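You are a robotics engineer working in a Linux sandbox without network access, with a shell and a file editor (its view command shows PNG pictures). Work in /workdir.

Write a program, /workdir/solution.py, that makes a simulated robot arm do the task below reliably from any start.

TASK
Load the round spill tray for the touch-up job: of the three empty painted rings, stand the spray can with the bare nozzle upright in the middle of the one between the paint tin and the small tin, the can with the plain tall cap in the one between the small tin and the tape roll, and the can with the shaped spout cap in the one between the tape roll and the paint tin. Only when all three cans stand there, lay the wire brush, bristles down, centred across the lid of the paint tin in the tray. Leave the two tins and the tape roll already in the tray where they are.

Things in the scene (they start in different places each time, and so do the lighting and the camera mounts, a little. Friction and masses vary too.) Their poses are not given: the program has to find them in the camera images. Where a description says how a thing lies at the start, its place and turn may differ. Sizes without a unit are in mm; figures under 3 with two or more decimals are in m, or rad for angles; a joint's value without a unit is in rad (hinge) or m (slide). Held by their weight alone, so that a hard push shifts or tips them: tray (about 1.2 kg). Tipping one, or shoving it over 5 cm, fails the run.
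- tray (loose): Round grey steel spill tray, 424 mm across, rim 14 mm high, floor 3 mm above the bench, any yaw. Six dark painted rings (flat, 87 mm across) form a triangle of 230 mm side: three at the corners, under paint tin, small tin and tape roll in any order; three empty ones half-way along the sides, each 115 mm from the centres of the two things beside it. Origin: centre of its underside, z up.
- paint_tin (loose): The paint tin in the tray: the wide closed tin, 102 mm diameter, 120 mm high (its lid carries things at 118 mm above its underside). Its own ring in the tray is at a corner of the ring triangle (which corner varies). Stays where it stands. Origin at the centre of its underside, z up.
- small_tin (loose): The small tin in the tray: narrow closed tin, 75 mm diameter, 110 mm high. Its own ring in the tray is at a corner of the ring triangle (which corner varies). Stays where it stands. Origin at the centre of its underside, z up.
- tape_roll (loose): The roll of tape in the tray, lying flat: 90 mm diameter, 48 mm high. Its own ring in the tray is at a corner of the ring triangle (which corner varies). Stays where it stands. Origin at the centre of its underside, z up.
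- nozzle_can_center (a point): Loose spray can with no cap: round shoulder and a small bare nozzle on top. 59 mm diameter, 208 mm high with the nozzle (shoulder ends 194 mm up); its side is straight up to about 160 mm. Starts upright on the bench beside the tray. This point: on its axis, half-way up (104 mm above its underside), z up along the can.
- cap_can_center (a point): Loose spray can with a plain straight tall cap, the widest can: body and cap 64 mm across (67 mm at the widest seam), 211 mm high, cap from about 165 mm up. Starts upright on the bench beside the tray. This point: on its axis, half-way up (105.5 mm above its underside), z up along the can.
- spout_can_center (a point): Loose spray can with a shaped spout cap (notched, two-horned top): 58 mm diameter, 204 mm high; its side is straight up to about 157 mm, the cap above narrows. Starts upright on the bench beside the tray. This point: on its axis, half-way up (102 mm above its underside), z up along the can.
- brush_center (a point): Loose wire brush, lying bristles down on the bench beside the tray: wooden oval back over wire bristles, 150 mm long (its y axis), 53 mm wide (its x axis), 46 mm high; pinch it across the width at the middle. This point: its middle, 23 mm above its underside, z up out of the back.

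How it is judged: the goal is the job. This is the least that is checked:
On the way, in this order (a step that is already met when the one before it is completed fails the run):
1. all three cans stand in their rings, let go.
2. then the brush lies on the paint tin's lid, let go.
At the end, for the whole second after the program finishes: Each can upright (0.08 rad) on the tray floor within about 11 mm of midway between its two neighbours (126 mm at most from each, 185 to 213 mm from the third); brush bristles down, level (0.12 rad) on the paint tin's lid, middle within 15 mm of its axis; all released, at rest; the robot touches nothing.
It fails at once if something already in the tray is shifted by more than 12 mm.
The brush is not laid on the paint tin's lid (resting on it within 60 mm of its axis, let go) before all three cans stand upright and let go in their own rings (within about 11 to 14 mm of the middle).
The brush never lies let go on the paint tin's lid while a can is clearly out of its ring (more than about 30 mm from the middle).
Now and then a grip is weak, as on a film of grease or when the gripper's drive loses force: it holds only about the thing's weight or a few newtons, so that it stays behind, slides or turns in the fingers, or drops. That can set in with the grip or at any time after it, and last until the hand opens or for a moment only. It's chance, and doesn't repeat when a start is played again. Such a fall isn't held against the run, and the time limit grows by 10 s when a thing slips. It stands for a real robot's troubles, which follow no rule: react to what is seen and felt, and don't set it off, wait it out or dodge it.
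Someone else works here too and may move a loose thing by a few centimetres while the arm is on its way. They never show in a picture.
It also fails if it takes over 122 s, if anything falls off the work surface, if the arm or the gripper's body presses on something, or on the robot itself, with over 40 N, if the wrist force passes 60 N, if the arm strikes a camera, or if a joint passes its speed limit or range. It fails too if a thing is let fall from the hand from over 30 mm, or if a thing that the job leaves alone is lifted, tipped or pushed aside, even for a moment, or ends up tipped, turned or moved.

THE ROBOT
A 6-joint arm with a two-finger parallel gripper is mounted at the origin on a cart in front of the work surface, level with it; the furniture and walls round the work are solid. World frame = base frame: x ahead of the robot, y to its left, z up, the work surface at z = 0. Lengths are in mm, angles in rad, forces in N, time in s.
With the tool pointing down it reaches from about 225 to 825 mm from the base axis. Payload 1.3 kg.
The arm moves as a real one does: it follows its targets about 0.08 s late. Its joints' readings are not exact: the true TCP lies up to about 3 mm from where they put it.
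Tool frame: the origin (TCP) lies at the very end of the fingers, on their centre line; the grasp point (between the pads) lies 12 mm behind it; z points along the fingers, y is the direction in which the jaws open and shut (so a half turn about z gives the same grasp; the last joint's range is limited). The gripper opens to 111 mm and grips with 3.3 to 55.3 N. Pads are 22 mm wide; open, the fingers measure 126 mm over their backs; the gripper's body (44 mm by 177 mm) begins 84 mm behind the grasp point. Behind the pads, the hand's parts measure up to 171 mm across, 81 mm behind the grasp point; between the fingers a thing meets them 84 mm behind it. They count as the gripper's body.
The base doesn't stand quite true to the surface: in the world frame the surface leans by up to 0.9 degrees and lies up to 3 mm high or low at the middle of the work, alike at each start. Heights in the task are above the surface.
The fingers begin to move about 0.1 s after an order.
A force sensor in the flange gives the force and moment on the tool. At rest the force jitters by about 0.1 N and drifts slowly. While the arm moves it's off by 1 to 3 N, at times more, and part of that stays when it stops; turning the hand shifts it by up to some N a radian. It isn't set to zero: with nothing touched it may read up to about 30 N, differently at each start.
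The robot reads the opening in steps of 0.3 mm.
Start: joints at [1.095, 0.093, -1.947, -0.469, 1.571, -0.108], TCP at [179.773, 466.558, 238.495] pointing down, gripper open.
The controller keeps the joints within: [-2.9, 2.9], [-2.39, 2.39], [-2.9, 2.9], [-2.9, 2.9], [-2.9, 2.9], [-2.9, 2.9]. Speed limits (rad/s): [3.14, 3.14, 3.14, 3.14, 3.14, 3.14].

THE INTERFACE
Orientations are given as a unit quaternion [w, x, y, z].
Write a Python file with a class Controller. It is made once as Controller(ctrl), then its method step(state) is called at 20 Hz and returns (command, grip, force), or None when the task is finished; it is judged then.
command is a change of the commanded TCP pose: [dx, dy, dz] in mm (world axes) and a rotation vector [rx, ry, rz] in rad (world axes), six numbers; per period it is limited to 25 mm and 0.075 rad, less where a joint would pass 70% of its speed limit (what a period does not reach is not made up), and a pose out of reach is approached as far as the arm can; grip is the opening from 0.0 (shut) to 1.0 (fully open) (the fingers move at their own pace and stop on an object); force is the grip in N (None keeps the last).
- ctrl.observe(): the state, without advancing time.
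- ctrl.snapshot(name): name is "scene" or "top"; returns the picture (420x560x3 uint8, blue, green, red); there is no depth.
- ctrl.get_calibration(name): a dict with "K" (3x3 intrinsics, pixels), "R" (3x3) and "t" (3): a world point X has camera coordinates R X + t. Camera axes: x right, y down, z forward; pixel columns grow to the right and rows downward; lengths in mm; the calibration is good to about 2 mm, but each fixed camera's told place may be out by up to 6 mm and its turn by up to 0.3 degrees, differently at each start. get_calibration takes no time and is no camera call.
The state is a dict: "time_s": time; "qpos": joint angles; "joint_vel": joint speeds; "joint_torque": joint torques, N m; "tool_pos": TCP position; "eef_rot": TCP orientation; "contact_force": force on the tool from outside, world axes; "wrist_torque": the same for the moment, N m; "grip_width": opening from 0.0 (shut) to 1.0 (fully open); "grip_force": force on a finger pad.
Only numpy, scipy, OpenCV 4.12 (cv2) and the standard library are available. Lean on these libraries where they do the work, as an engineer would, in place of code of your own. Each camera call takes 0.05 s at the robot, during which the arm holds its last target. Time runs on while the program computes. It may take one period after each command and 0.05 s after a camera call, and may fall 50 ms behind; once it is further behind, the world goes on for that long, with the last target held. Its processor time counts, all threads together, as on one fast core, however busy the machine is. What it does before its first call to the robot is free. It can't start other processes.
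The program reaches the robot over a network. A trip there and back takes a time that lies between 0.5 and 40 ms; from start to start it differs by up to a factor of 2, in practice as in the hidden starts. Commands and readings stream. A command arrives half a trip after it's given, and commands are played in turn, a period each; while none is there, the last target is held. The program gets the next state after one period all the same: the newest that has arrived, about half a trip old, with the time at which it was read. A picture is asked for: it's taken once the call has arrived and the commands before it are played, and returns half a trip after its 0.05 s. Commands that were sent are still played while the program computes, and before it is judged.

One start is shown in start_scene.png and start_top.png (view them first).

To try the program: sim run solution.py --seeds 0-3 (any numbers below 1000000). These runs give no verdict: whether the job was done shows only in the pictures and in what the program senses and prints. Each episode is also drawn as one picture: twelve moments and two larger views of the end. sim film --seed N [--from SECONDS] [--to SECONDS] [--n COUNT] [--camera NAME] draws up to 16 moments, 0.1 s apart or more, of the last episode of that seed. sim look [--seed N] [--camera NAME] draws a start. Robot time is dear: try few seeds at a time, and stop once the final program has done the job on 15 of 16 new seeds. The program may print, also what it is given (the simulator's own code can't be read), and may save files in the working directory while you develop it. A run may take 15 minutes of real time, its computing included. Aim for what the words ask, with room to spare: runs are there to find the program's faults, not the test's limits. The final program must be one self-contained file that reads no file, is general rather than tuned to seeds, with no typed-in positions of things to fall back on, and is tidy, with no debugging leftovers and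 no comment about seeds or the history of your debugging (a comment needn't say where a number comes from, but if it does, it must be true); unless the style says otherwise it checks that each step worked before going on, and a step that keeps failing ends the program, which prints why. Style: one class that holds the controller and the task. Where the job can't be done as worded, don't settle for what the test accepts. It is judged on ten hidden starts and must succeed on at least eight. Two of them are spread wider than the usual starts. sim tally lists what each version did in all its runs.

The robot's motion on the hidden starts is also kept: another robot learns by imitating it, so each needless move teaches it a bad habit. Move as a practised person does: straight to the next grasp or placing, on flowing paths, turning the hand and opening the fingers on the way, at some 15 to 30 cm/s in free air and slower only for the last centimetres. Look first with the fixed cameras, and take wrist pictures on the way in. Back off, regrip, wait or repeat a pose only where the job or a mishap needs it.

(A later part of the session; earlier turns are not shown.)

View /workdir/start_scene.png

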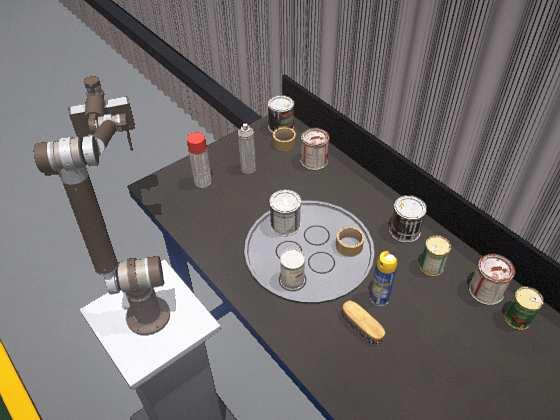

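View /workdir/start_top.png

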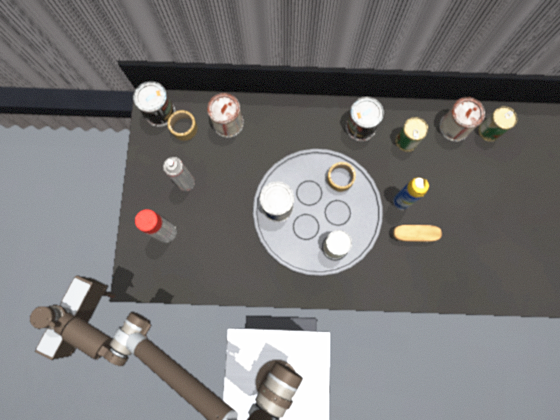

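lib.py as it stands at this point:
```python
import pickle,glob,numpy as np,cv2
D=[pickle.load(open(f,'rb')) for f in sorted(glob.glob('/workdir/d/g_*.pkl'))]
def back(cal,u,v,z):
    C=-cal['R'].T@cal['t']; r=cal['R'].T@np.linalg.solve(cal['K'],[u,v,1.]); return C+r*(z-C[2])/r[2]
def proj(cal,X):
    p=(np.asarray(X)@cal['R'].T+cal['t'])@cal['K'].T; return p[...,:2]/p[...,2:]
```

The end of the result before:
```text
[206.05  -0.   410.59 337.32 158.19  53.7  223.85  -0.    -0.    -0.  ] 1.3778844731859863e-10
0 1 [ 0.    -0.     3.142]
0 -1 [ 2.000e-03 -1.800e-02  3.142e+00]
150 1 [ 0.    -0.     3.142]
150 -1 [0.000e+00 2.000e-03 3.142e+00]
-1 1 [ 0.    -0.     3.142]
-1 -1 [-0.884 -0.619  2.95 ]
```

```bash
cd /workdir; cat > core.py <<'E'
import itertools
import cv2
import numpy as np
from scipy.optimize import least_squares
from scipy.spatial.transform import Rotation
cv2.setNumThreads(1)
def bench(xy):
    xy=np.asarray(xy); return -3+0.005*(xy[...,0]-550)-0.003*xy[...,1]
def solid(*profile, n=28, at=(0,0)):
    a=np.linspace(0,2*np.pi,n,endpoint=False)
    return np.vstack([np.c_[at[0]+r*np.cos(a),at[1]+r*np.sin(a),np.full(n,z)] for z,r in profile])
def box(x,y,z): return np.array(list(itertools.product(x,y,z)),float)
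def project(cam,pts):
    p=pts@cam[:,:3].T+cam[:,3]; return p[...,:2]/p[...,2:]
def outline(cam,pts,spacing=2.5):
    uv=project(cam,pts)
    hull=cv2.convexHull(uv.astype(np.float32),returnPoints=False).ravel()
    loop=np.r_[hull,hull[0]]
    side=np.diff(uv[loop],axis=0); length=np.linalg.norm(side,axis=1)+1e-9
    run=np.r_[0,np.cumsum(length)]
    at=np.arange(spacing/2,run[-1],spacing)
    k=np.searchsorted(run,at)-1
    share=((at-run[k])/length[k])[:,None]
    return pts[loop[k]]*(1-share)+pts[loop[k+1]]*share, side[k,::-1]*[-1,1]/length[k,None]
def cam_of(cal): return cal['K']@np.c_[cal['R'],cal['t']]
def pose(st): return st['tool_pos'],Rotation.from_quat(st['eef_rot'],scalar_first=True)
def arm(q):
    out=np.array([np.cos(q[0]),np.sin(q[0]),0]); left=np.array([-out[1],out[0],0])
    pitch=np.cumsum([q[1],-q[2],q[3]])
    j=[np.array([0,0,206.05])]
    for L,a in zip((410.6,337.3,158.2),pitch): j.append(j[-1]+L*(np.sin(a)*out+[0,0,np.cos(a)]))
    s,e,w,h=j
    return [(s*0,s,60),(s-85*left,s+85*left,55),(s+70*left,e+70*left,36),(e-25*left,e+125*left,50),(e+0*left,w+0*left,27),(w-50*left,w+65*left,30),(w+54*left,h+54*left,31)]
E
cat > t1.py <<'E'
from lib import *
from core import *
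log,pics,cal=pickle.load(open('d/probe.pkl','rb'))
out=[]
for i in (1,3,5,6):
  st,a,b=pics[i]; r=[]
  for n,im in(('top',a),('scene',b)):
    cam=cam_of(cal[n]); im=cv2.resize(im,None,fx=2,fy=2,interpolation=cv2.INTER_CUBIC)
    p,R=pose(st)
    caps=arm(st['qpos'])+[(p+R.apply([0,0,-175]),p+R.apply([0,0,-262]),24)]
    for A,B,rad in caps:
      d=(B-A)/np.linalg.norm(B-A); Rr=Rotation.align_vectors([d],[[0,0,1]])[0]
      pts=A+Rr.apply(solid((0,rad),(np.linalg.norm(B-A),rad)))
      cv2.polylines(im,[cv2.convexHull((project(cam,pts)*2+.5).astype(np.int32))],True,(0,255,0))
    w=st['grip_width']*55.5
    for pts in [box((-22,22),(-88,88),(-96,-172)),box((-12,12),(w,w+8),(0,-96)),box((-12,12),(-w,-w-8),(0,-96))]:
      cv2.polylines(im,[cv2.convexHull((project(cam,p+R.apply(pts))*2+.5).astype(np.int32))],True,(0,255,255))
    r.append(im[200:,:1000] if n=='top' else im[60:700,:1000])
  out.append(np.hstack(r))
cv2.imwrite('z1.png',np.vstack(out[:3]))
E
python3 t1.py
```

View /workdir/z1.png

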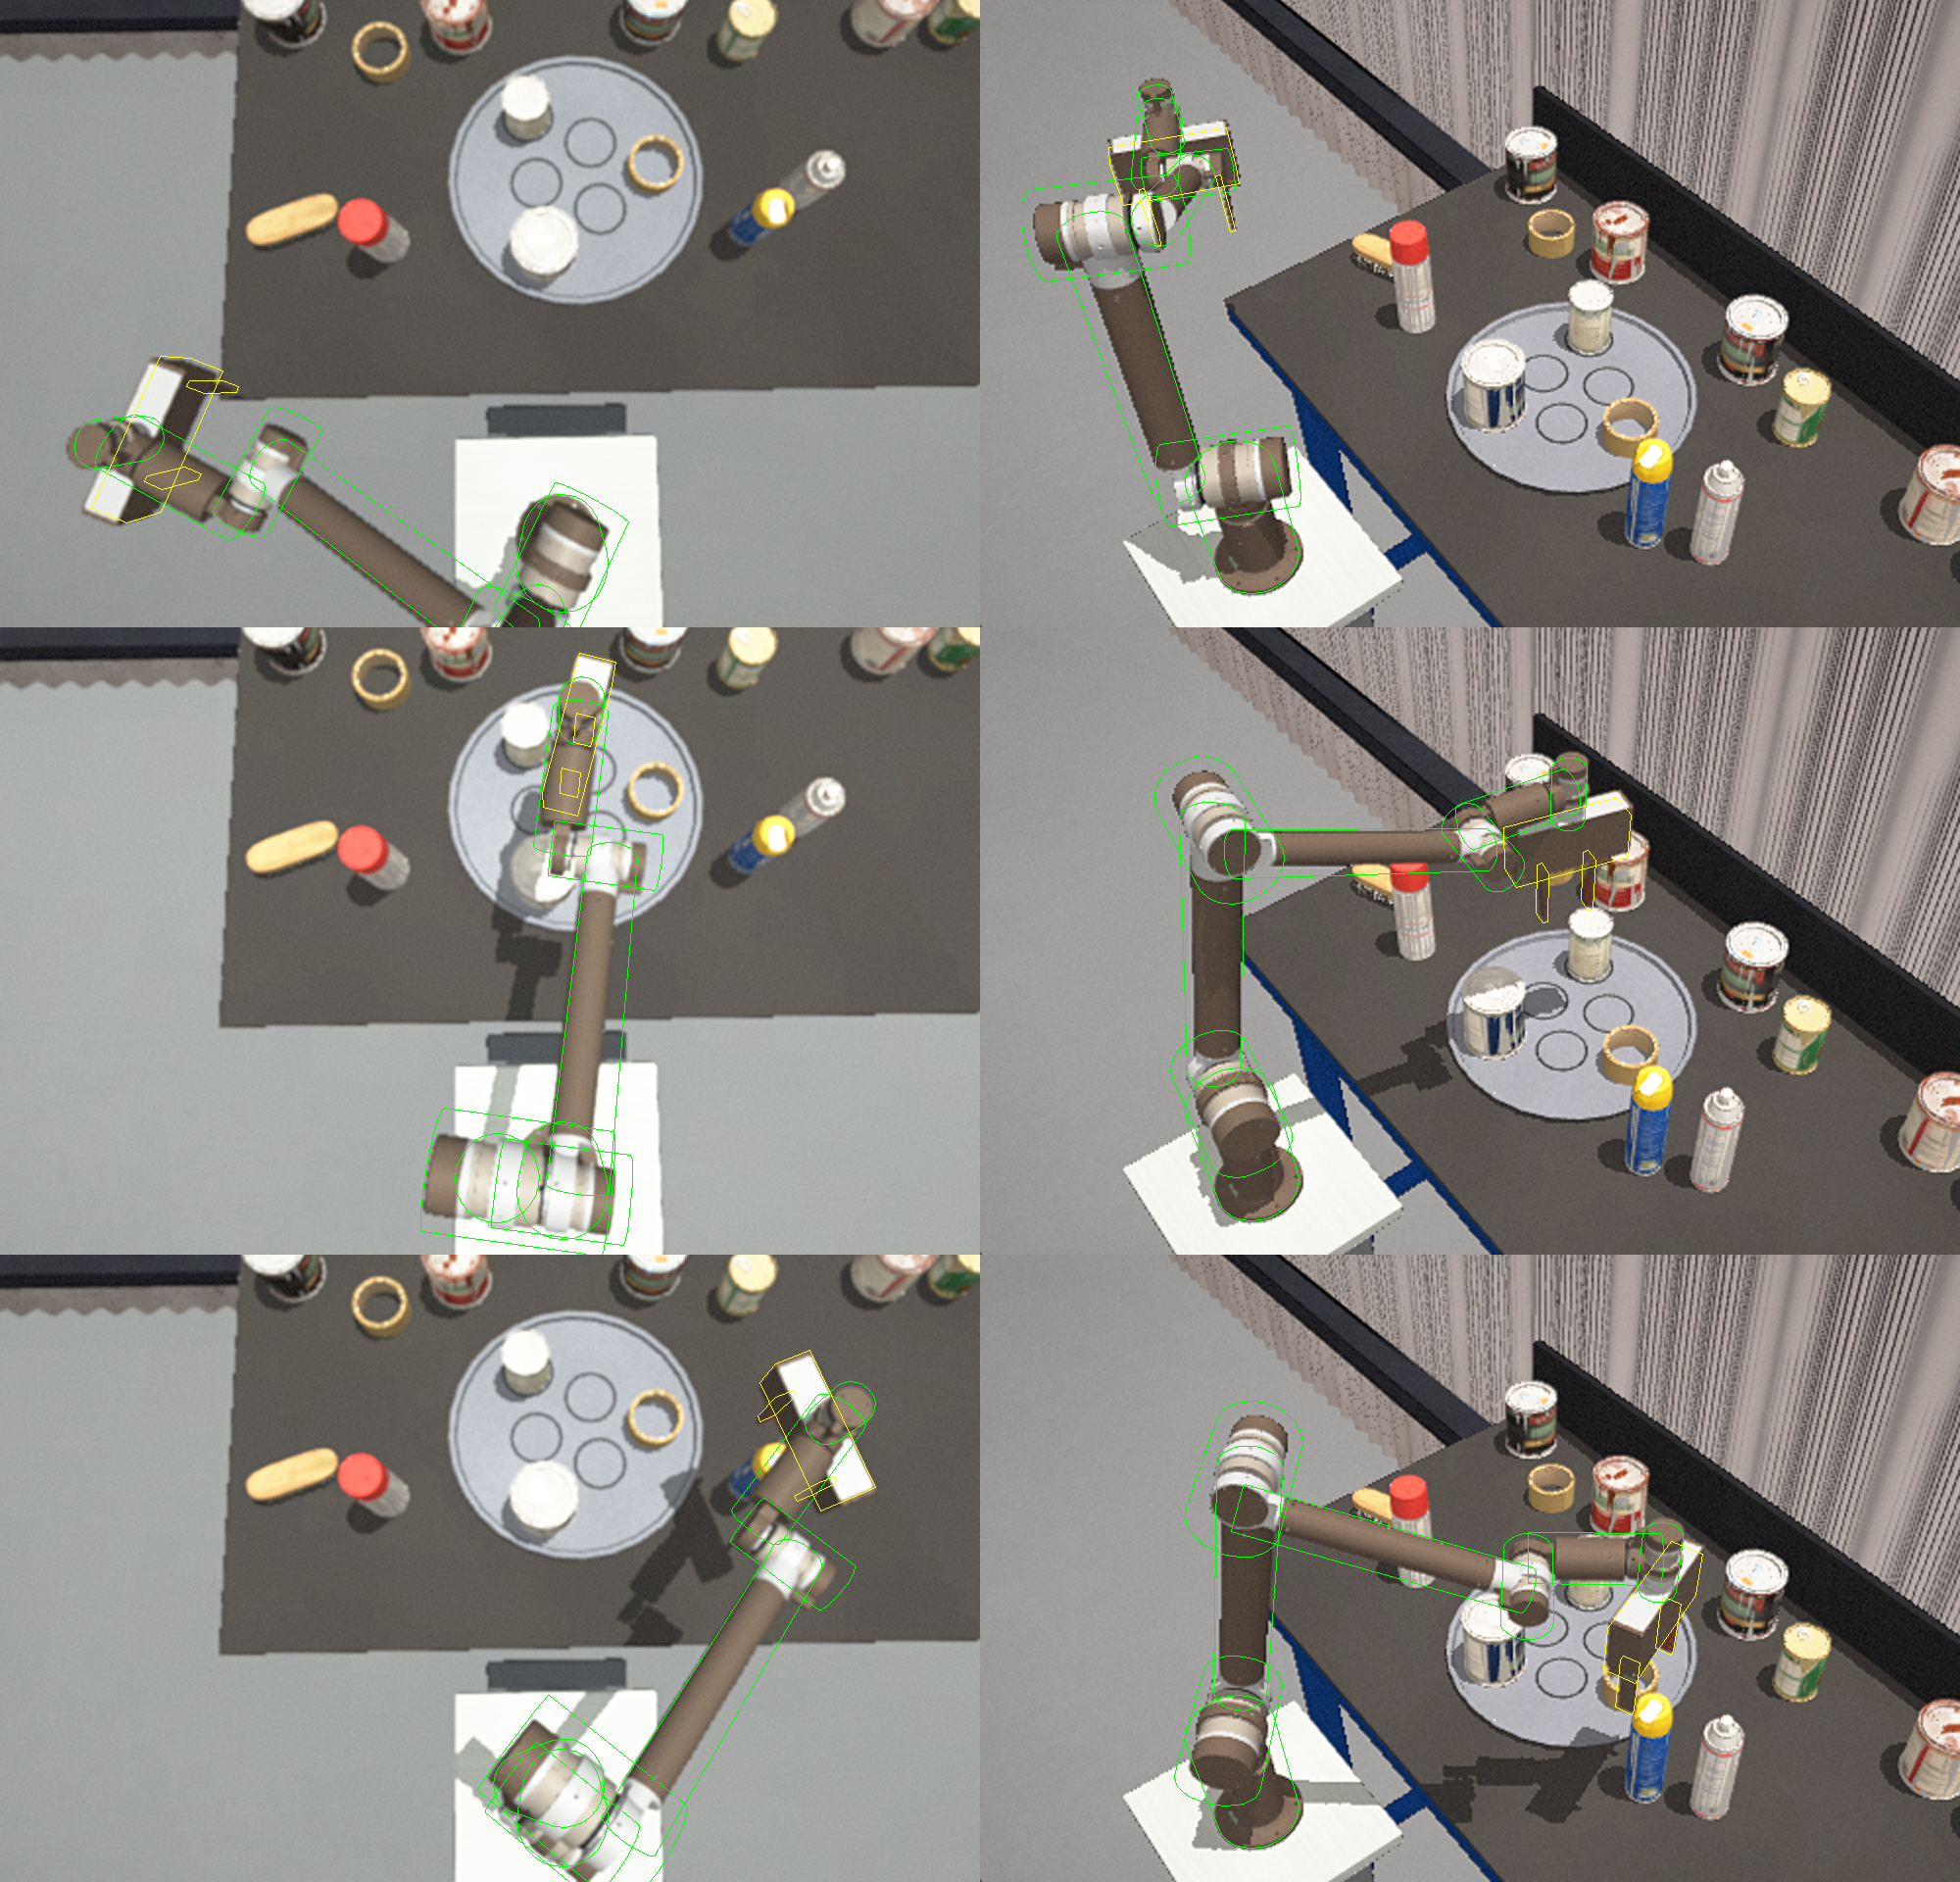

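```bash
cd /workdir; cat >> core.py <<'E'

def rod(a,b,r):
    axis=(b-a)/np.linalg.norm(b-a)
    u=np.cross(axis,[0.6,0.48,0.64]); u/=np.linalg.norm(u)
    return a+solid((0,r),(np.linalg.norm(b-a),r),n=10)@np.array([u,np.cross(axis,u),axis])
def robot(st):
    q=st['qpos']
    out=np.array([np.cos(q[0]),np.sin(q[0]),0]); left=np.array([-out[1],out[0],0])
    j=[np.array([0,0,206.05])]
    for L,a in zip((410.6,337.3,158.2),np.cumsum([q[1],-q[2],q[3]])): j.append(j[-1]+L*(np.sin(a)*out+[0,0,np.cos(a)]))
    s,e,w,h=j
    p,R=pose(st); g=st['grip_width']*55.5
    links=[rod(*x) for x in [(s-80*left,s+85*left,55),(s+70*left,e+70*left,36),(e-20*left,e+120*left,48),(e+7*left,w+7*left,25),(w-38*left,w+70*left,30),(w+54*left,h+54*left,31),(p+R.apply([0,0,-172]),p+R.apply([0,0,-278]),27)]]
    hand=[p+R.apply(b) for b in (box((-24,24),(-90,90),(-93,-174)),box((-13,13),(g,g+9),(0,-96)),box((-13,13),(-g,-g-9),(0,-96)))]
    return links,hand
CUES={'bright':lambda b,g,r:(b+g+r)/3,'edge':lambda b,g,r:(b+g+r)/3,'dark':lambda b,g,r:-(b+g+r)/3,'red':lambda b,g,r:np.maximum(r-np.maximum(g,b)-25,0),
 'yellow':lambda b,g,r:np.maximum(np.minimum(r,g)-b-20,0),'wood':lambda b,g,r:np.maximum(r-b-20,0),'blue':lambda b,g,r:np.maximum(b-r,0)}
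def mkview(name,im,cam,st): return dict(name=name,cam=cam,st=st,bgr=cv2.split(im.astype(np.float32)),grad={})
def gradient(v,cue):
    if cue not in v['grad']:
        c=cv2.GaussianBlur(CUES[cue](*v['bgr']),(3,3),0.6)
        v['grad'][cue]=cv2.merge([cv2.Sobel(c,cv2.CV_32F,1,0,scale=1/8),cv2.Sobel(c,cv2.CV_32F,0,1,scale=1/8)])
    return v['grad'][cue]
def depth_map(cam,bodies):
    d=np.full((420,560),1e5,np.float32)
    for dep,b in sorted(((float(b.mean(0)@cam[2,:3]+cam[2,3]),b) for b in bodies),key=lambda x:-x[0]):
        cv2.fillConvexPoly(d,cv2.convexHull(np.round(project(cam,b)).astype(np.int32)),dep)
    return cv2.erode(d,np.ones((3,3),np.uint8))
def score(views,depths,shape,origin,moves):
    total=seen=0; count=0
    c,s=np.cos(moves[:,3:]),np.sin(moves[:,3:])
    for v,dm in zip(views,depths):
        cam=v['cam']
        for cue,pts in shape:
            p,n=outline(cam,pts); p=p-origin
            H=cam[:,:3]
            x=c*p[:,0]-s*p[:,1];y=s*p[:,0]+c*p[:,1]
            base=((moves[:,:3]+origin)@H.T+cam[:,3])
            u,w,d=[(H[i,0]*x+H[i,1]*y+H[i,2]*p[:,2]+base[:,i:i+1]).astype(np.float32) for i in range(3)]
            u/=d;w/=d
            g=cv2.remap(gradient(v,cue),u,w,cv2.INTER_LINEAR)
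            vis=cv2.remap(dm,u,w,cv2.INTER_NEAREST)>d
            n=n.astype(np.float32)
            gn=g[...,0]*n[:,0]+g[...,1]*n[:,1]; gt=np.abs(g[...,0]*n[:,1]-g[...,1]*n[:,0])
            val=((np.abs(gn)-gt) if cue=='edge' else gn)/(np.abs(gn)+gt+10)
            total=total+(val*vis).sum(1); seen=seen+vis.sum(1); count+=len(p)
    return total/(seen+0.1*count),seen/count
def grid(span,step):
    ax=[np.arange(-np.round(a/b),np.round(a/b)+1)*b for a,b in zip(span,step)]
    return np.stack(np.meshgrid(*ax),-1).reshape(-1,4)
def match(views,blockers,shape,origin,span):
    depths=[depth_map(v['cam'],blockers(v)) for v in views]
    step=np.array([4,4,4,0.06])
    moves=grid(span,step)
    best=moves[score(views,depths,shape,origin,moves)[0].argmax()]
    moves=best+grid(np.minimum(span,step*1.0),step/[4,4,2,3])
    val,seen=score(views,depths,shape,origin,moves)
    k=val.argmax()
    w=np.maximum(val-val[k]+0.03,0)
    return w@moves/w.sum(),val[k],seen[k]
E
cat > t2.py <<'E'
from lib import *
from core import *
log,pics,cal=pickle.load(open('d/probe.pkl','rb'))
def pl(v,a,b,h):
    p,R=pose(v['st']); o=p+R.apply([0,0,-h])
    return match([v],lambda v:robot(v['st'])[0],[('bright',p+R.apply(box((-b,b),(-a,a),(-h,))))],o,(16,16,0,0))
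V=[mkview(n,im,cam_of(cal[n]),st) for st,a,b in pics[1:] for n,im in(('top',a),('scene',b))]
for a in (82,83,84,85,86,87):
  print(a,[round(np.mean([pl(v,a,b,172)[1] for v in V]),3) for b in (19,20,21,22,23)])
for v in V: print(v['name'],[np.round(x,2) for x in pl(v,84,21,172)])
for n in('top','scene'):
  r=np.array([np.hstack(pl(mkview(n,d[n],cam_of(d[n+'_cal']),d['st']),84,21,172)) for d in D]); print(n,r.mean(0).round(2),r.std(0).round(2),r.min(0).round(2),r.max(0).round(2))
E
python3 t2.py
```

```text
82 [np.float64(0.6), np.float64(0.609), np.float64(0.615), np.float64(0.604), np.float64(0.583)]
83 [np.float64(0.605), np.float64(0.618), np.float64(0.621), np.float64(0.612), np.float64(0.591)]
84 [np.float64(0.61), np.float64(0.623), np.float64(0.624), np.float64(0.615), np.float64(0.598)]
85 [np.float64(0.608), np.float64(0.62), np.float64(0.625), np.float64(0.618), np.float64(0.595)]
86 [np.float64(0.604), np.float64(0.619), np.float64(0.621), np.float64(0.616), np.float64(0.591)]
87 [np.float64(0.593), np.float64(0.61), np.float64(0.613), np.float64(0.603), np.float64(0.587)]
top [array([-1.98, 11.05,  0.  ,  0.  ]), np.float64(0.65), np.float64(0.62)]
scene [array([ 9.99, 19.62,  0.  ,  0.  ]), np.float64(0.63), np.float64(0.57)]
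top [array([0.36, 7.01, 0.  , 0.  ]), np.float64(0.69), np.float64(0.64)]
scene [array([14.25, 17.36,  0.  ,  0.  ]), np.float64(0.59), np.float64(0.36)]
top [array([1.75, 2.52, 0.  , 0.  ]), np.float64(0.5), np.float64(0.2)]
scene [array([17.08, 13.08,  0.  ,  0.  ]), np.float64(0.65), np.float64(0.45)]
top [array([-0.39,  3.18,  0.  ,  0.  ]), np.float64(0.63), np.float64(0.66)]
scene [array([13.46, 13.43,  0.  ,  0.  ]), np.float64(0.6), np.float64(0.36)]
top [array([-2.44,  0.58,  0.  ,  0.  ]), np.float64(0.68), np.float64(0.64)]
scene [array([11.9,  7.7,  0. ,  0. ]), np.float64(0.62), np.float64(0.5)]
top [array([-4.26,  0.3 ,  0.  ,  0.  ]), np.float64(0.64), np.float64(0.5)]
scene [array([7.55, 5.47, 0.  , 0.  ]), np.float64(0.62), np.float64(0.42)]
top [array([-4.61, -0.18,  0.  ,  0.  ]), np.float64(0.66), np.float64(0.49)]
scene [array([7.26, 5.86, 0.  , 0.  ]), np.float64(0.6), np.float64(0.37)]
top [array([1.43, 2.01, 0.  , 0.  ]), np.float64(0.64), np.float64(0.51)]
scene [array([15.43, 11.68,  0.  ,  0.  ]), np.float64(0.57), np.float64(0.38)]
top [array([-1.43,  6.03,  0.  ,  0.  ]), np.float64(0.59), np.float64(0.51)]
scene [array([13.73, 15.92,  0.  ,  0.  ]), np.float64(0.64), np.float64(0.5)]
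top [array([-5.88,  8.23,  0.  ,  0.  ]), np.float64(0.66), np.float64(0.58)]
scene [array([ 7.93, 18.19,  0.  ,  0.  ]), np.float64(0.61), np.float64(0.52)]
top [1.72 5.62 0.   0.   0.65 0.63] [3.44 3.21 0.   0.   0.02 0.01] [-5.57  0.34  0.    0.    0.61  0.61] [ 9.79 12.66  0.    0.    0.67  0.65]
scene [ 7.33 17.43  0.    0.    0.5   0.56] [5.53 3.   0.   0.   0.21 0.01] [-4.   10.69  0.    0.    0.05  0.53] [18.48 20.    0.    0.    0.67  0.6 ]
```

```bash
cd /workdir; sed -i 's/-172\]/-185]/; s/(-93,-174)/(-93,-186)/' core.py; sed -i 's/172)/H)/g; s/^V=/H=185\nV=/; s/(82,83,84,85,86,87)/(82,83,84,85)/' t2.py; python3 t2.py
```

```text
82 [np.float64(0.621), np.float64(0.627), np.float64(0.628), np.float64(0.614), np.float64(0.587)]
83 [np.float64(0.618), np.float64(0.633), np.float64(0.63), np.float64(0.618), np.float64(0.591)]
84 [np.float64(0.622), np.float64(0.63), np.float64(0.628), np.float64(0.617), np.float64(0.594)]
85 [np.float64(0.613), np.float64(0.625), np.float64(0.623), np.float64(0.612), np.float64(0.585)]
top [array([-1.36,  4.29,  0.  ,  0.  ]), np.float64(0.64), np.float64(0.64)]
scene [array([4.63, 2.52, 0.  , 0.  ]), np.float64(0.63), np.float64(0.58)]
top [array([-2.52,  2.7 ,  0.  ,  0.  ]), np.float64(0.68), np.float64(0.64)]
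scene [array([4.57, 1.97, 0.  , 0.  ]), np.float64(0.61), np.float64(0.4)]
top [array([-3.54,  3.11,  0.  ,  0.  ]), np.float64(0.5), np.float64(0.21)]
scene [array([4.33, 1.34, 0.  , 0.  ]), np.float64(0.65), np.float64(0.49)]
top [array([-5.07,  3.7 ,  0.  ,  0.  ]), np.float64(0.63), np.float64(0.66)]
scene [array([2.53, 1.81, 0.  , 0.  ]), np.float64(0.62), np.float64(0.38)]
top [array([-5.45,  5.11,  0.  ,  0.  ]), np.float64(0.69), np.float64(0.63)]
scene [array([ 3.04, -0.9 ,  0.  ,  0.  ]), np.float64(0.63), np.float64(0.57)]
top [array([-5.61,  6.77,  0.  ,  0.  ]), np.float64(0.65), np.float64(0.51)]
scene [array([0.24, 0.73, 0.  , 0.  ]), np.float64(0.62), np.float64(0.43)]
top [array([-5.71,  7.06,  0.  ,  0.  ]), np.float64(0.65), np.float64(0.5)]
scene [array([-0.56,  0.49,  0.  ,  0.  ]), np.float64(0.6), np.float64(0.41)]
top [array([-4.88,  3.05,  0.  ,  0.  ]), np.float64(0.65), np.float64(0.51)]
scene [array([1.66, 1.63, 0.  , 0.  ]), np.float64(0.59), np.float64(0.36)]
top [array([-3.92,  4.64,  0.  ,  0.  ]), np.float64(0.6), np.float64(0.52)]
scene [array([4.4 , 0.84, 0.  , 0.  ]), np.float64(0.64), np.float64(0.52)]
top [array([-3.74,  2.65,  0.  ,  0.  ]), np.float64(0.66), np.float64(0.58)]
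scene [array([4.73, 1.34, 0.  , 0.  ]), np.float64(0.63), np.float64(0.6)]
top [ 2.54 -1.14  0.    0.    0.65  0.65] [3.42 3.17 0.   0.   0.02 0.01] [-4.44 -6.35  0.    0.    0.62  0.63] [10.34  5.94  0.    0.    0.67  0.67]
scene [2.18 3.06 0.   0.   0.63 0.59] [4.94 7.23 0.   0.   0.02 0.02] [-9.11 -7.87  0.    0.    0.57  0.55] [ 9.19 18.01  0.    0.    0.67  0.62]
```

```bash
cd /workdir; cat >> core.py <<'E'

def oval(z,a,b,n=14):
    t=np.linspace(0,np.pi,n); h=np.c_[b*np.cos(t),a-b+b*np.sin(t)]
    return np.c_[np.vstack([h,-h]),np.full(2*n,z)]
RING=[66.4*np.array([np.cos(a),np.sin(a)]) for a in np.pi+np.arange(3)*2*np.pi/3]
SHAPES={
 'cap':[('red',solid((166,32),(211,31.5))),('edge',solid((0,32),(211,32)))],
 'spout':[('yellow',solid((158,29),(180,28),(203,21))),('edge',solid((0,29),(170,29),(203,21))),('blue',solid((3,29),(156,29)))],
 'nozzle':[('edge',solid((0,29.5),(172,29.5),(194,16),(208,6))),('bright',solid((165,29.5),(176,28),(194,16),(208,6)))],
 'brush':[('wood',np.vstack([oval(30,75,26.5),oval(44,73,24)]))],
 'paint':[('bright',solid((119,51))),('edge',solid((0,51),(119,51)))],
 'small':[('bright',solid((110,37.5))),('edge',solid((0,37.5),(110,37.5)))],
 'tape':[('wood',solid((0,45),(48,45)))],
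 'tray':[('bright',solid((0,212),(14,212),n=72))]+[(c,solid((3,r),at=a)) for a in RING for c,r in(('dark',45),('bright',38.5))],
}
PLATE=box((-20.5,20.5),(-83,83),(-185,))
def placed(name,p,R): return [(c,p+R.apply(pts)) for c,pts in SHAPES[name]]
def turn(y): return Rotation.from_rotvec([0,0,y])
def on(xy,h=0): return np.r_[xy,bench(xy)+h]
CELL=4.;X0,Y0=160.,-800.
def plan(v,img,z):
    T=np.array([[0,CELL,X0],[CELL,0,Y0],[0,0,z],[0,0,1]])
    return cv2.warpPerspective(img,v['cam']@T,(400,190),flags=cv2.WARP_INVERSE_MAP|cv2.INTER_LINEAR)
def peaks(m,n):
    r,c=np.nonzero((m>=cv2.dilate(m,np.ones((11,11),np.uint8)))&(m>0))
    o=np.argsort(-m[r,c])[:n]
    return np.c_[X0+CELL*r[o],Y0+CELL*c[o]]
def disc(r0,r1):
    n=int(r1/CELL)+1; d=CELL*np.hypot(*np.mgrid[-n:n+1,-n:n+1]); k=((d>=r0)&(d<=r1)).astype(np.float32); return k/k.sum()
def calibrate(cal,marks):
    def cam(x):
        R=Rotation.from_rotvec(x[:3]*0.0025).as_matrix()@cal['R']
        return cal['K']@np.c_[R,-R@(-cal['R'].T@cal['t']+3*x[3:])]
    X=np.array([m[0] for m in marks]);uv=np.array([m[1] for m in marks])
    return cam(least_squares(lambda x:np.r_[x,((project(cam(x),X)-uv)/0.5).ravel()],np.zeros(6),method='lm').x)
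E
cat > t3.py <<'E'
from lib import *
from core import *
import time
def detect(d):
  V=[]
  for n in('top','scene'):
    v=mkview(n,d[n],cam_of(d[n+'_cal']),d['st'])
    p,R=pose(v['st']); o=p+R.apply([0,0,-185])
    m,s,seen=match([v],lambda v:robot(v['st'])[0],[('bright',p+R.apply(PLATE))],o,(24,24,0,0))
    v['cam']=calibrate(d[n+'_cal'],[(o,project(v['cam'],o+m[:3]))]); V.append(v)
  W={}
  def fit(name,p,yaw,span,V=V):
    bl=lambda v:sum(robot(v['st']),[])+[np.vstack([x[1] for x in placed(k,W[k][0],turn(W[k][1]))]) for k in W if k not in(name,'tray')]
    m,s,seen=match(V,bl,placed(name,p,turn(yaw)),p,span)
    return p+m[:3],yaw+m[3],s,seen
  g=plan(V[0],CUES['bright'](*V[0]['bgr']),10)
  m=cv2.filter2D(g,-1,disc(175,205))-cv2.filter2D(g,-1,disc(218,240))
  xy=peaks(m,1)[0]
  o=on(xy)
  depths=[depth_map(v['cam'],sum(robot(v['st']),[])) for v in V]
  mv=match(V,lambda v:[],placed('tray',o,turn(0))[:1],o,(16,16,0,0))[0]; o=on(o[:2]+mv[:2])
  yaws=np.arange(0,2*np.pi/3,0.05)
  ring=placed('tray',o,turn(0))[1:]
  sc=[score(V[:1],depths,placed('tray',o,turn(y))[1:],o,np.zeros((1,4)))[0][0] for y in yaws]
  W['tray']=fit('tray',o,yaws[np.argmax(sc)],(4,4,0,0.06))
  o,y=W['tray'][:2]
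  C=[on(o[:2]+turn(y).apply(np.r_[-2*a,0])[:2],3) for a in RING]
  T={(k,i):fit(k,c,0,(8,8,0,0)) for k in('paint','small','tape') for i,c in enumerate(C)}
  r=sorted(((sum(T[k,i][2] for k,i in zip(('paint','small','tape'),pm)),pm) for pm in itertools.permutations(range(3))),reverse=True)
  info='perm %.2f %.2f'%(r[0][0],r[1][0])
  for k,i in zip(('paint','small','tape'),r[0][1]): W[k]=T[k,i]; info+=' %s'%(T[k,i][0]-C[i])[:2].round(0)
  for k,cue,z in(('cap','red',200),('spout','yellow',185),('nozzle',None,180),('brush','wood',40)):
    ms=[]
    for v in V:
      if cue: c=CUES[cue](*v['bgr'])
      else: c=cv2.morphologyEx(np.minimum.reduce(v['bgr']),cv2.MORPH_TOPHAT,np.ones((25,25),np.uint8))
      ms.append(cv2.filter2D(plan(v,c,z),-1,disc(0,24)))
    m=np.sqrt(np.maximum(ms[0],0)*(np.maximum(ms[1],0)+10))
    R=[]
    for xy in peaks(m,8):
      if any(np.linalg.norm(xy-W[j][0][:2])<50 for j in W if j!='tray'): continue
      if k=='brush':
        r=max((fit(k,on(xy),y,(32,32,0,0),V[:1]) for y in np.arange(0,np.pi,.3)),key=lambda r:r[2]); R.append(fit(k,on(r[0][:2]),r[1],(16,16,0,.18)))
      else: R.append(fit(k,on(xy),0,(16,16,0,0)))
    order=np.argsort([-r[2] for r in R]); W[k]=R[order[0]]
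    info+=' | %s #%d %.2f/%.2f'%(k,order[0],R[order[0]][2],R[order[1]][2] if len(R)>1 else 0)
  diff={k:(fit(k,W[k][0],W[k][1],(8,8,0,0),V[:1])[0]-fit(k,W[k][0],W[k][1],(8,8,0,0),V[1:])[0])[:2] for k in W}
  return V,W,info,diff
if __name__=='__main__':
  A=[];res=[];ims=[]
  for d in D:
    t=time.time();V,W,info,diff=detect(d); print(round(time.time()-t,2),info); A.append(list(diff.values())); res.append(([v['cam'] for v in V],W))
  A=np.array(A)
  for i,k in enumerate(W): print(k,A[:,i].mean(0).round(1),A[:,i].std(0).round(1),(A[:,i]-A[:,0]).std(0).round(1),np.mean([r[1][k][2] for r in res]).round(2),np.min([r[1][k][2] for r in res]).round(2))
  pickle.dump(res,open('d/res.pkl','wb'))
  for j in (0,23):
   for n,cam in zip(('top','scene'),res[j][0]):
    im=cv2.resize(D[j][n],None,fx=4,fy=4,interpolation=cv2.INTER_CUBIC)
    for k,w in res[j][1].items():
      for c,pts in placed(k,w[0],turn(w[1])):
        for u in project(cam,outline(cam,pts)[0]): cv2.circle(im,(u*4+1.5).round().astype(int),1,(0,255,0),-1)
    ims.append(im[480:1120,440:1800] if n=='top' else im[500:1340,600:1960])
  cv2.imwrite('z1.png',np.vstack(ims[:3]))
E
python3 t3.py
```

View /workdir/z1.png

```text
0.66 perm 1.45 0.98 [-2. -1.] [-4. -3.] [-0.  1.] | cap #0 0.59/0.13 | spout #0 0.38/0.08 | nozzle #4 0.56/0.17 | brush #0 0.62/0.17
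0.67 perm 1.39 0.93 [-0. -0.] [-4. -2.] [0. 1.] | cap #0 0.52/0.13 | spout #0 0.38/0.07 | nozzle #5 0.58/0.17 | brush #0 0.60/0.14
0.73 perm 1.37 0.96 [-1. -0.] [-5. -2.] [1. 1.] | cap #0 0.53/0.12 | spout #0 0.35/0.06 | nozzle #4 0.48/0.17 | brush #0 0.59/0.18
0.74 perm 1.47 0.94 [-1. -1.] [-5. -3.] [-1. -2.] | cap #0 0.57/0.12 | spout #0 0.36/0.06 | nozzle #4 0.51/0.15 | brush #0 0.60/0.60
0.69 perm 1.23 0.91 [-1. -5.] [-4. -4.] [2. 0.] | cap #0 0.44/0.14 | spout #0 0.32/0.07 | nozzle #7 0.36/0.18 | brush #0 0.52/0.17
0.74 perm 1.50 1.03 [-0. -1.] [-4. -4.] [2. 2.] | cap #0 0.40/0.13 | spout #0 0.32/0.05 | nozzle #4 0.40/0.16 | brush #1 0.54/0.54
0.82 perm 1.34 0.93 [-1. -1.] [-6. -3.] [1. 1.] | cap #0 0.52/0.12 | spout #0 0.37/0.09 | nozzle #5 0.50/0.19 | brush #1 0.58/0.58
0.71 perm 1.38 0.89 [-1. -1.] [-5. -2.] [-1. -2.] | cap #0 0.44/0.12 | spout #0 0.32/0.08 | nozzle #3 0.49/0.15 | brush #1 0.55/0.55
0.59 perm 1.56 0.97 [-0. -0.] [-1. -1.] [1. 0.] | cap #0 0.54/0.18 | spout #0 0.30/0.06 | nozzle #3 0.51/0.18 | brush #0 0.61/0.18
0.63 perm 1.47 1.00 [-2.  0.] [-3. -1.] [3. 1.] | cap #0 0.52/0.12 | spout #0 0.29/0.06 | nozzle #5 0.44/0.19 | brush #0 0.62/0.18
0.67 perm 1.35 0.94 [-1. -1.] [-4. -3.] [ 0. -0.] | cap #0 0.50/0.10 | spout #0 0.36/0.05 | nozzle #6 0.53/0.21 | brush #0 0.61/0.26
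0.71 perm 1.26 0.89 [-1. -1.] [-5. -4.] [2. 1.] | cap #0 0.50/0.11 | spout #0 0.34/0.06 | nozzle #5 0.47/0.17 | brush #0 0.57/0.15
0.88 perm 1.46 0.97 [-0. -0.] [-3. -0.] [ 1. -1.] | cap #0 0.51/0.12 | spout #0 0.36/0.06 | nozzle #5 0.57/0.18 | brush #0 0.62/0.20
0.85 perm 1.38 0.95 [-1. -0.] [-5. -3.] [-1.  0.] | cap #0 0.53/0.12 | spout #0 0.37/0.09 | nozzle #0 0.14/0.14 | brush #0 0.61/0.61
0.7 perm 1.48 0.90 [-2.  0.] [-2.  1.] [0. 2.] | cap #0 0.50/0.12 | spout #0 0.34/0.08 | nozzle #3 0.59/0.19 | brush #0 0.61/0.18
0.76 perm 1.33 0.89 [-2. -0.] [-6. -2.] [1. 2.] | cap #0 0.50/0.11 | spout #0 0.32/0.07 | nozzle #5 0.45/0.16 | brush #0 0.59/0.15
0.65 perm 1.26 0.96 [-1.  3.] [-6. -3.] [2. 1.] | cap #0 0.51/0.15 | spout #0 0.37/0.05 | nozzle #5 0.55/0.18 | brush #0 0.59/0.24
0.52 perm 1.27 0.90 [-1. -1.] [-3. -3.] [2. 0.] | cap #0 0.45/0.13 | spout #0 0.32/0.06 | nozzle #3 0.56/0.16 | brush #0 0.60/0.17
0.73 perm 1.35 0.87 [-1.  0.] [-5.  1.] [2. 1.] | cap #0 0.44/0.07 | spout #0 0.32/0.05 | nozzle #4 0.50/0.13 | brush #0 0.60/0.14
0.57 perm 1.57 1.02 [-1. -1.] [-1.  0.] [1. 1.] | cap #0 0.51/0.13 | spout #0 0.47/0.08 | nozzle #4 0.53/0.25 | brush #0 0.60/0.20
0.57 perm 1.48 0.99 [-1.  1.] [-4. -3.] [-0. -0.] | cap #0 0.51/0.11 | spout #0 0.33/0.05 | nozzle #6 0.49/0.18 | brush #0 0.61/0.18
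0.61 perm 1.39 0.88 [-1. -2.] [-5. -3.] [ 0. -1.] | cap #0 0.50/0.14 | spout #0 0.35/0.07 | nozzle #2 0.57/0.15 | brush #0 0.61/0.16
0.66 perm 1.29 0.93 [-3. -2.] [-5.  0.] [-0.  1.] | cap #0 0.50/0.11 | spout #0 0.27/0.05 | nozzle #6 0.51/0.19 | brush #0 0.63/0.21
0.59 perm 1.56 1.00 [-1. -0.] [-1. -1.] [0. 0.] | cap #0 0.59/0.13 | spout #0 0.30/0.07 | nozzle #4 0.55/0.20 | brush #0 0.62/0.15
tray [-1.9 -1. ] [2.7 2.3] [0. 0.] 0.51 0.46
paint [-0.1  1.4] [2.3 2.9] [1.2 2. ] 0.45 0.32
small [-2.2  3.5] [2.8 3.7] [1.8 2.8] 0.41 0.32
tape [ 0.3 -0.1] [2.6 2.2] [0.9 0.9] 0.53 0.45
cap [0.1 1.9] [2.5 2.4] [1.6 1.8] 0.5 0.4
spout [-0.6 -1.8] [2.5 3.1] [1.7 3.4] 0.34 0.27
nozzle [-2.1 -1.7] [2.6 4.3] [1.2 3.8] 0.49 0.14
brush [-1.4 -2. ] [2.9 2.5] [1.2 2.2] 0.6 0.52
```

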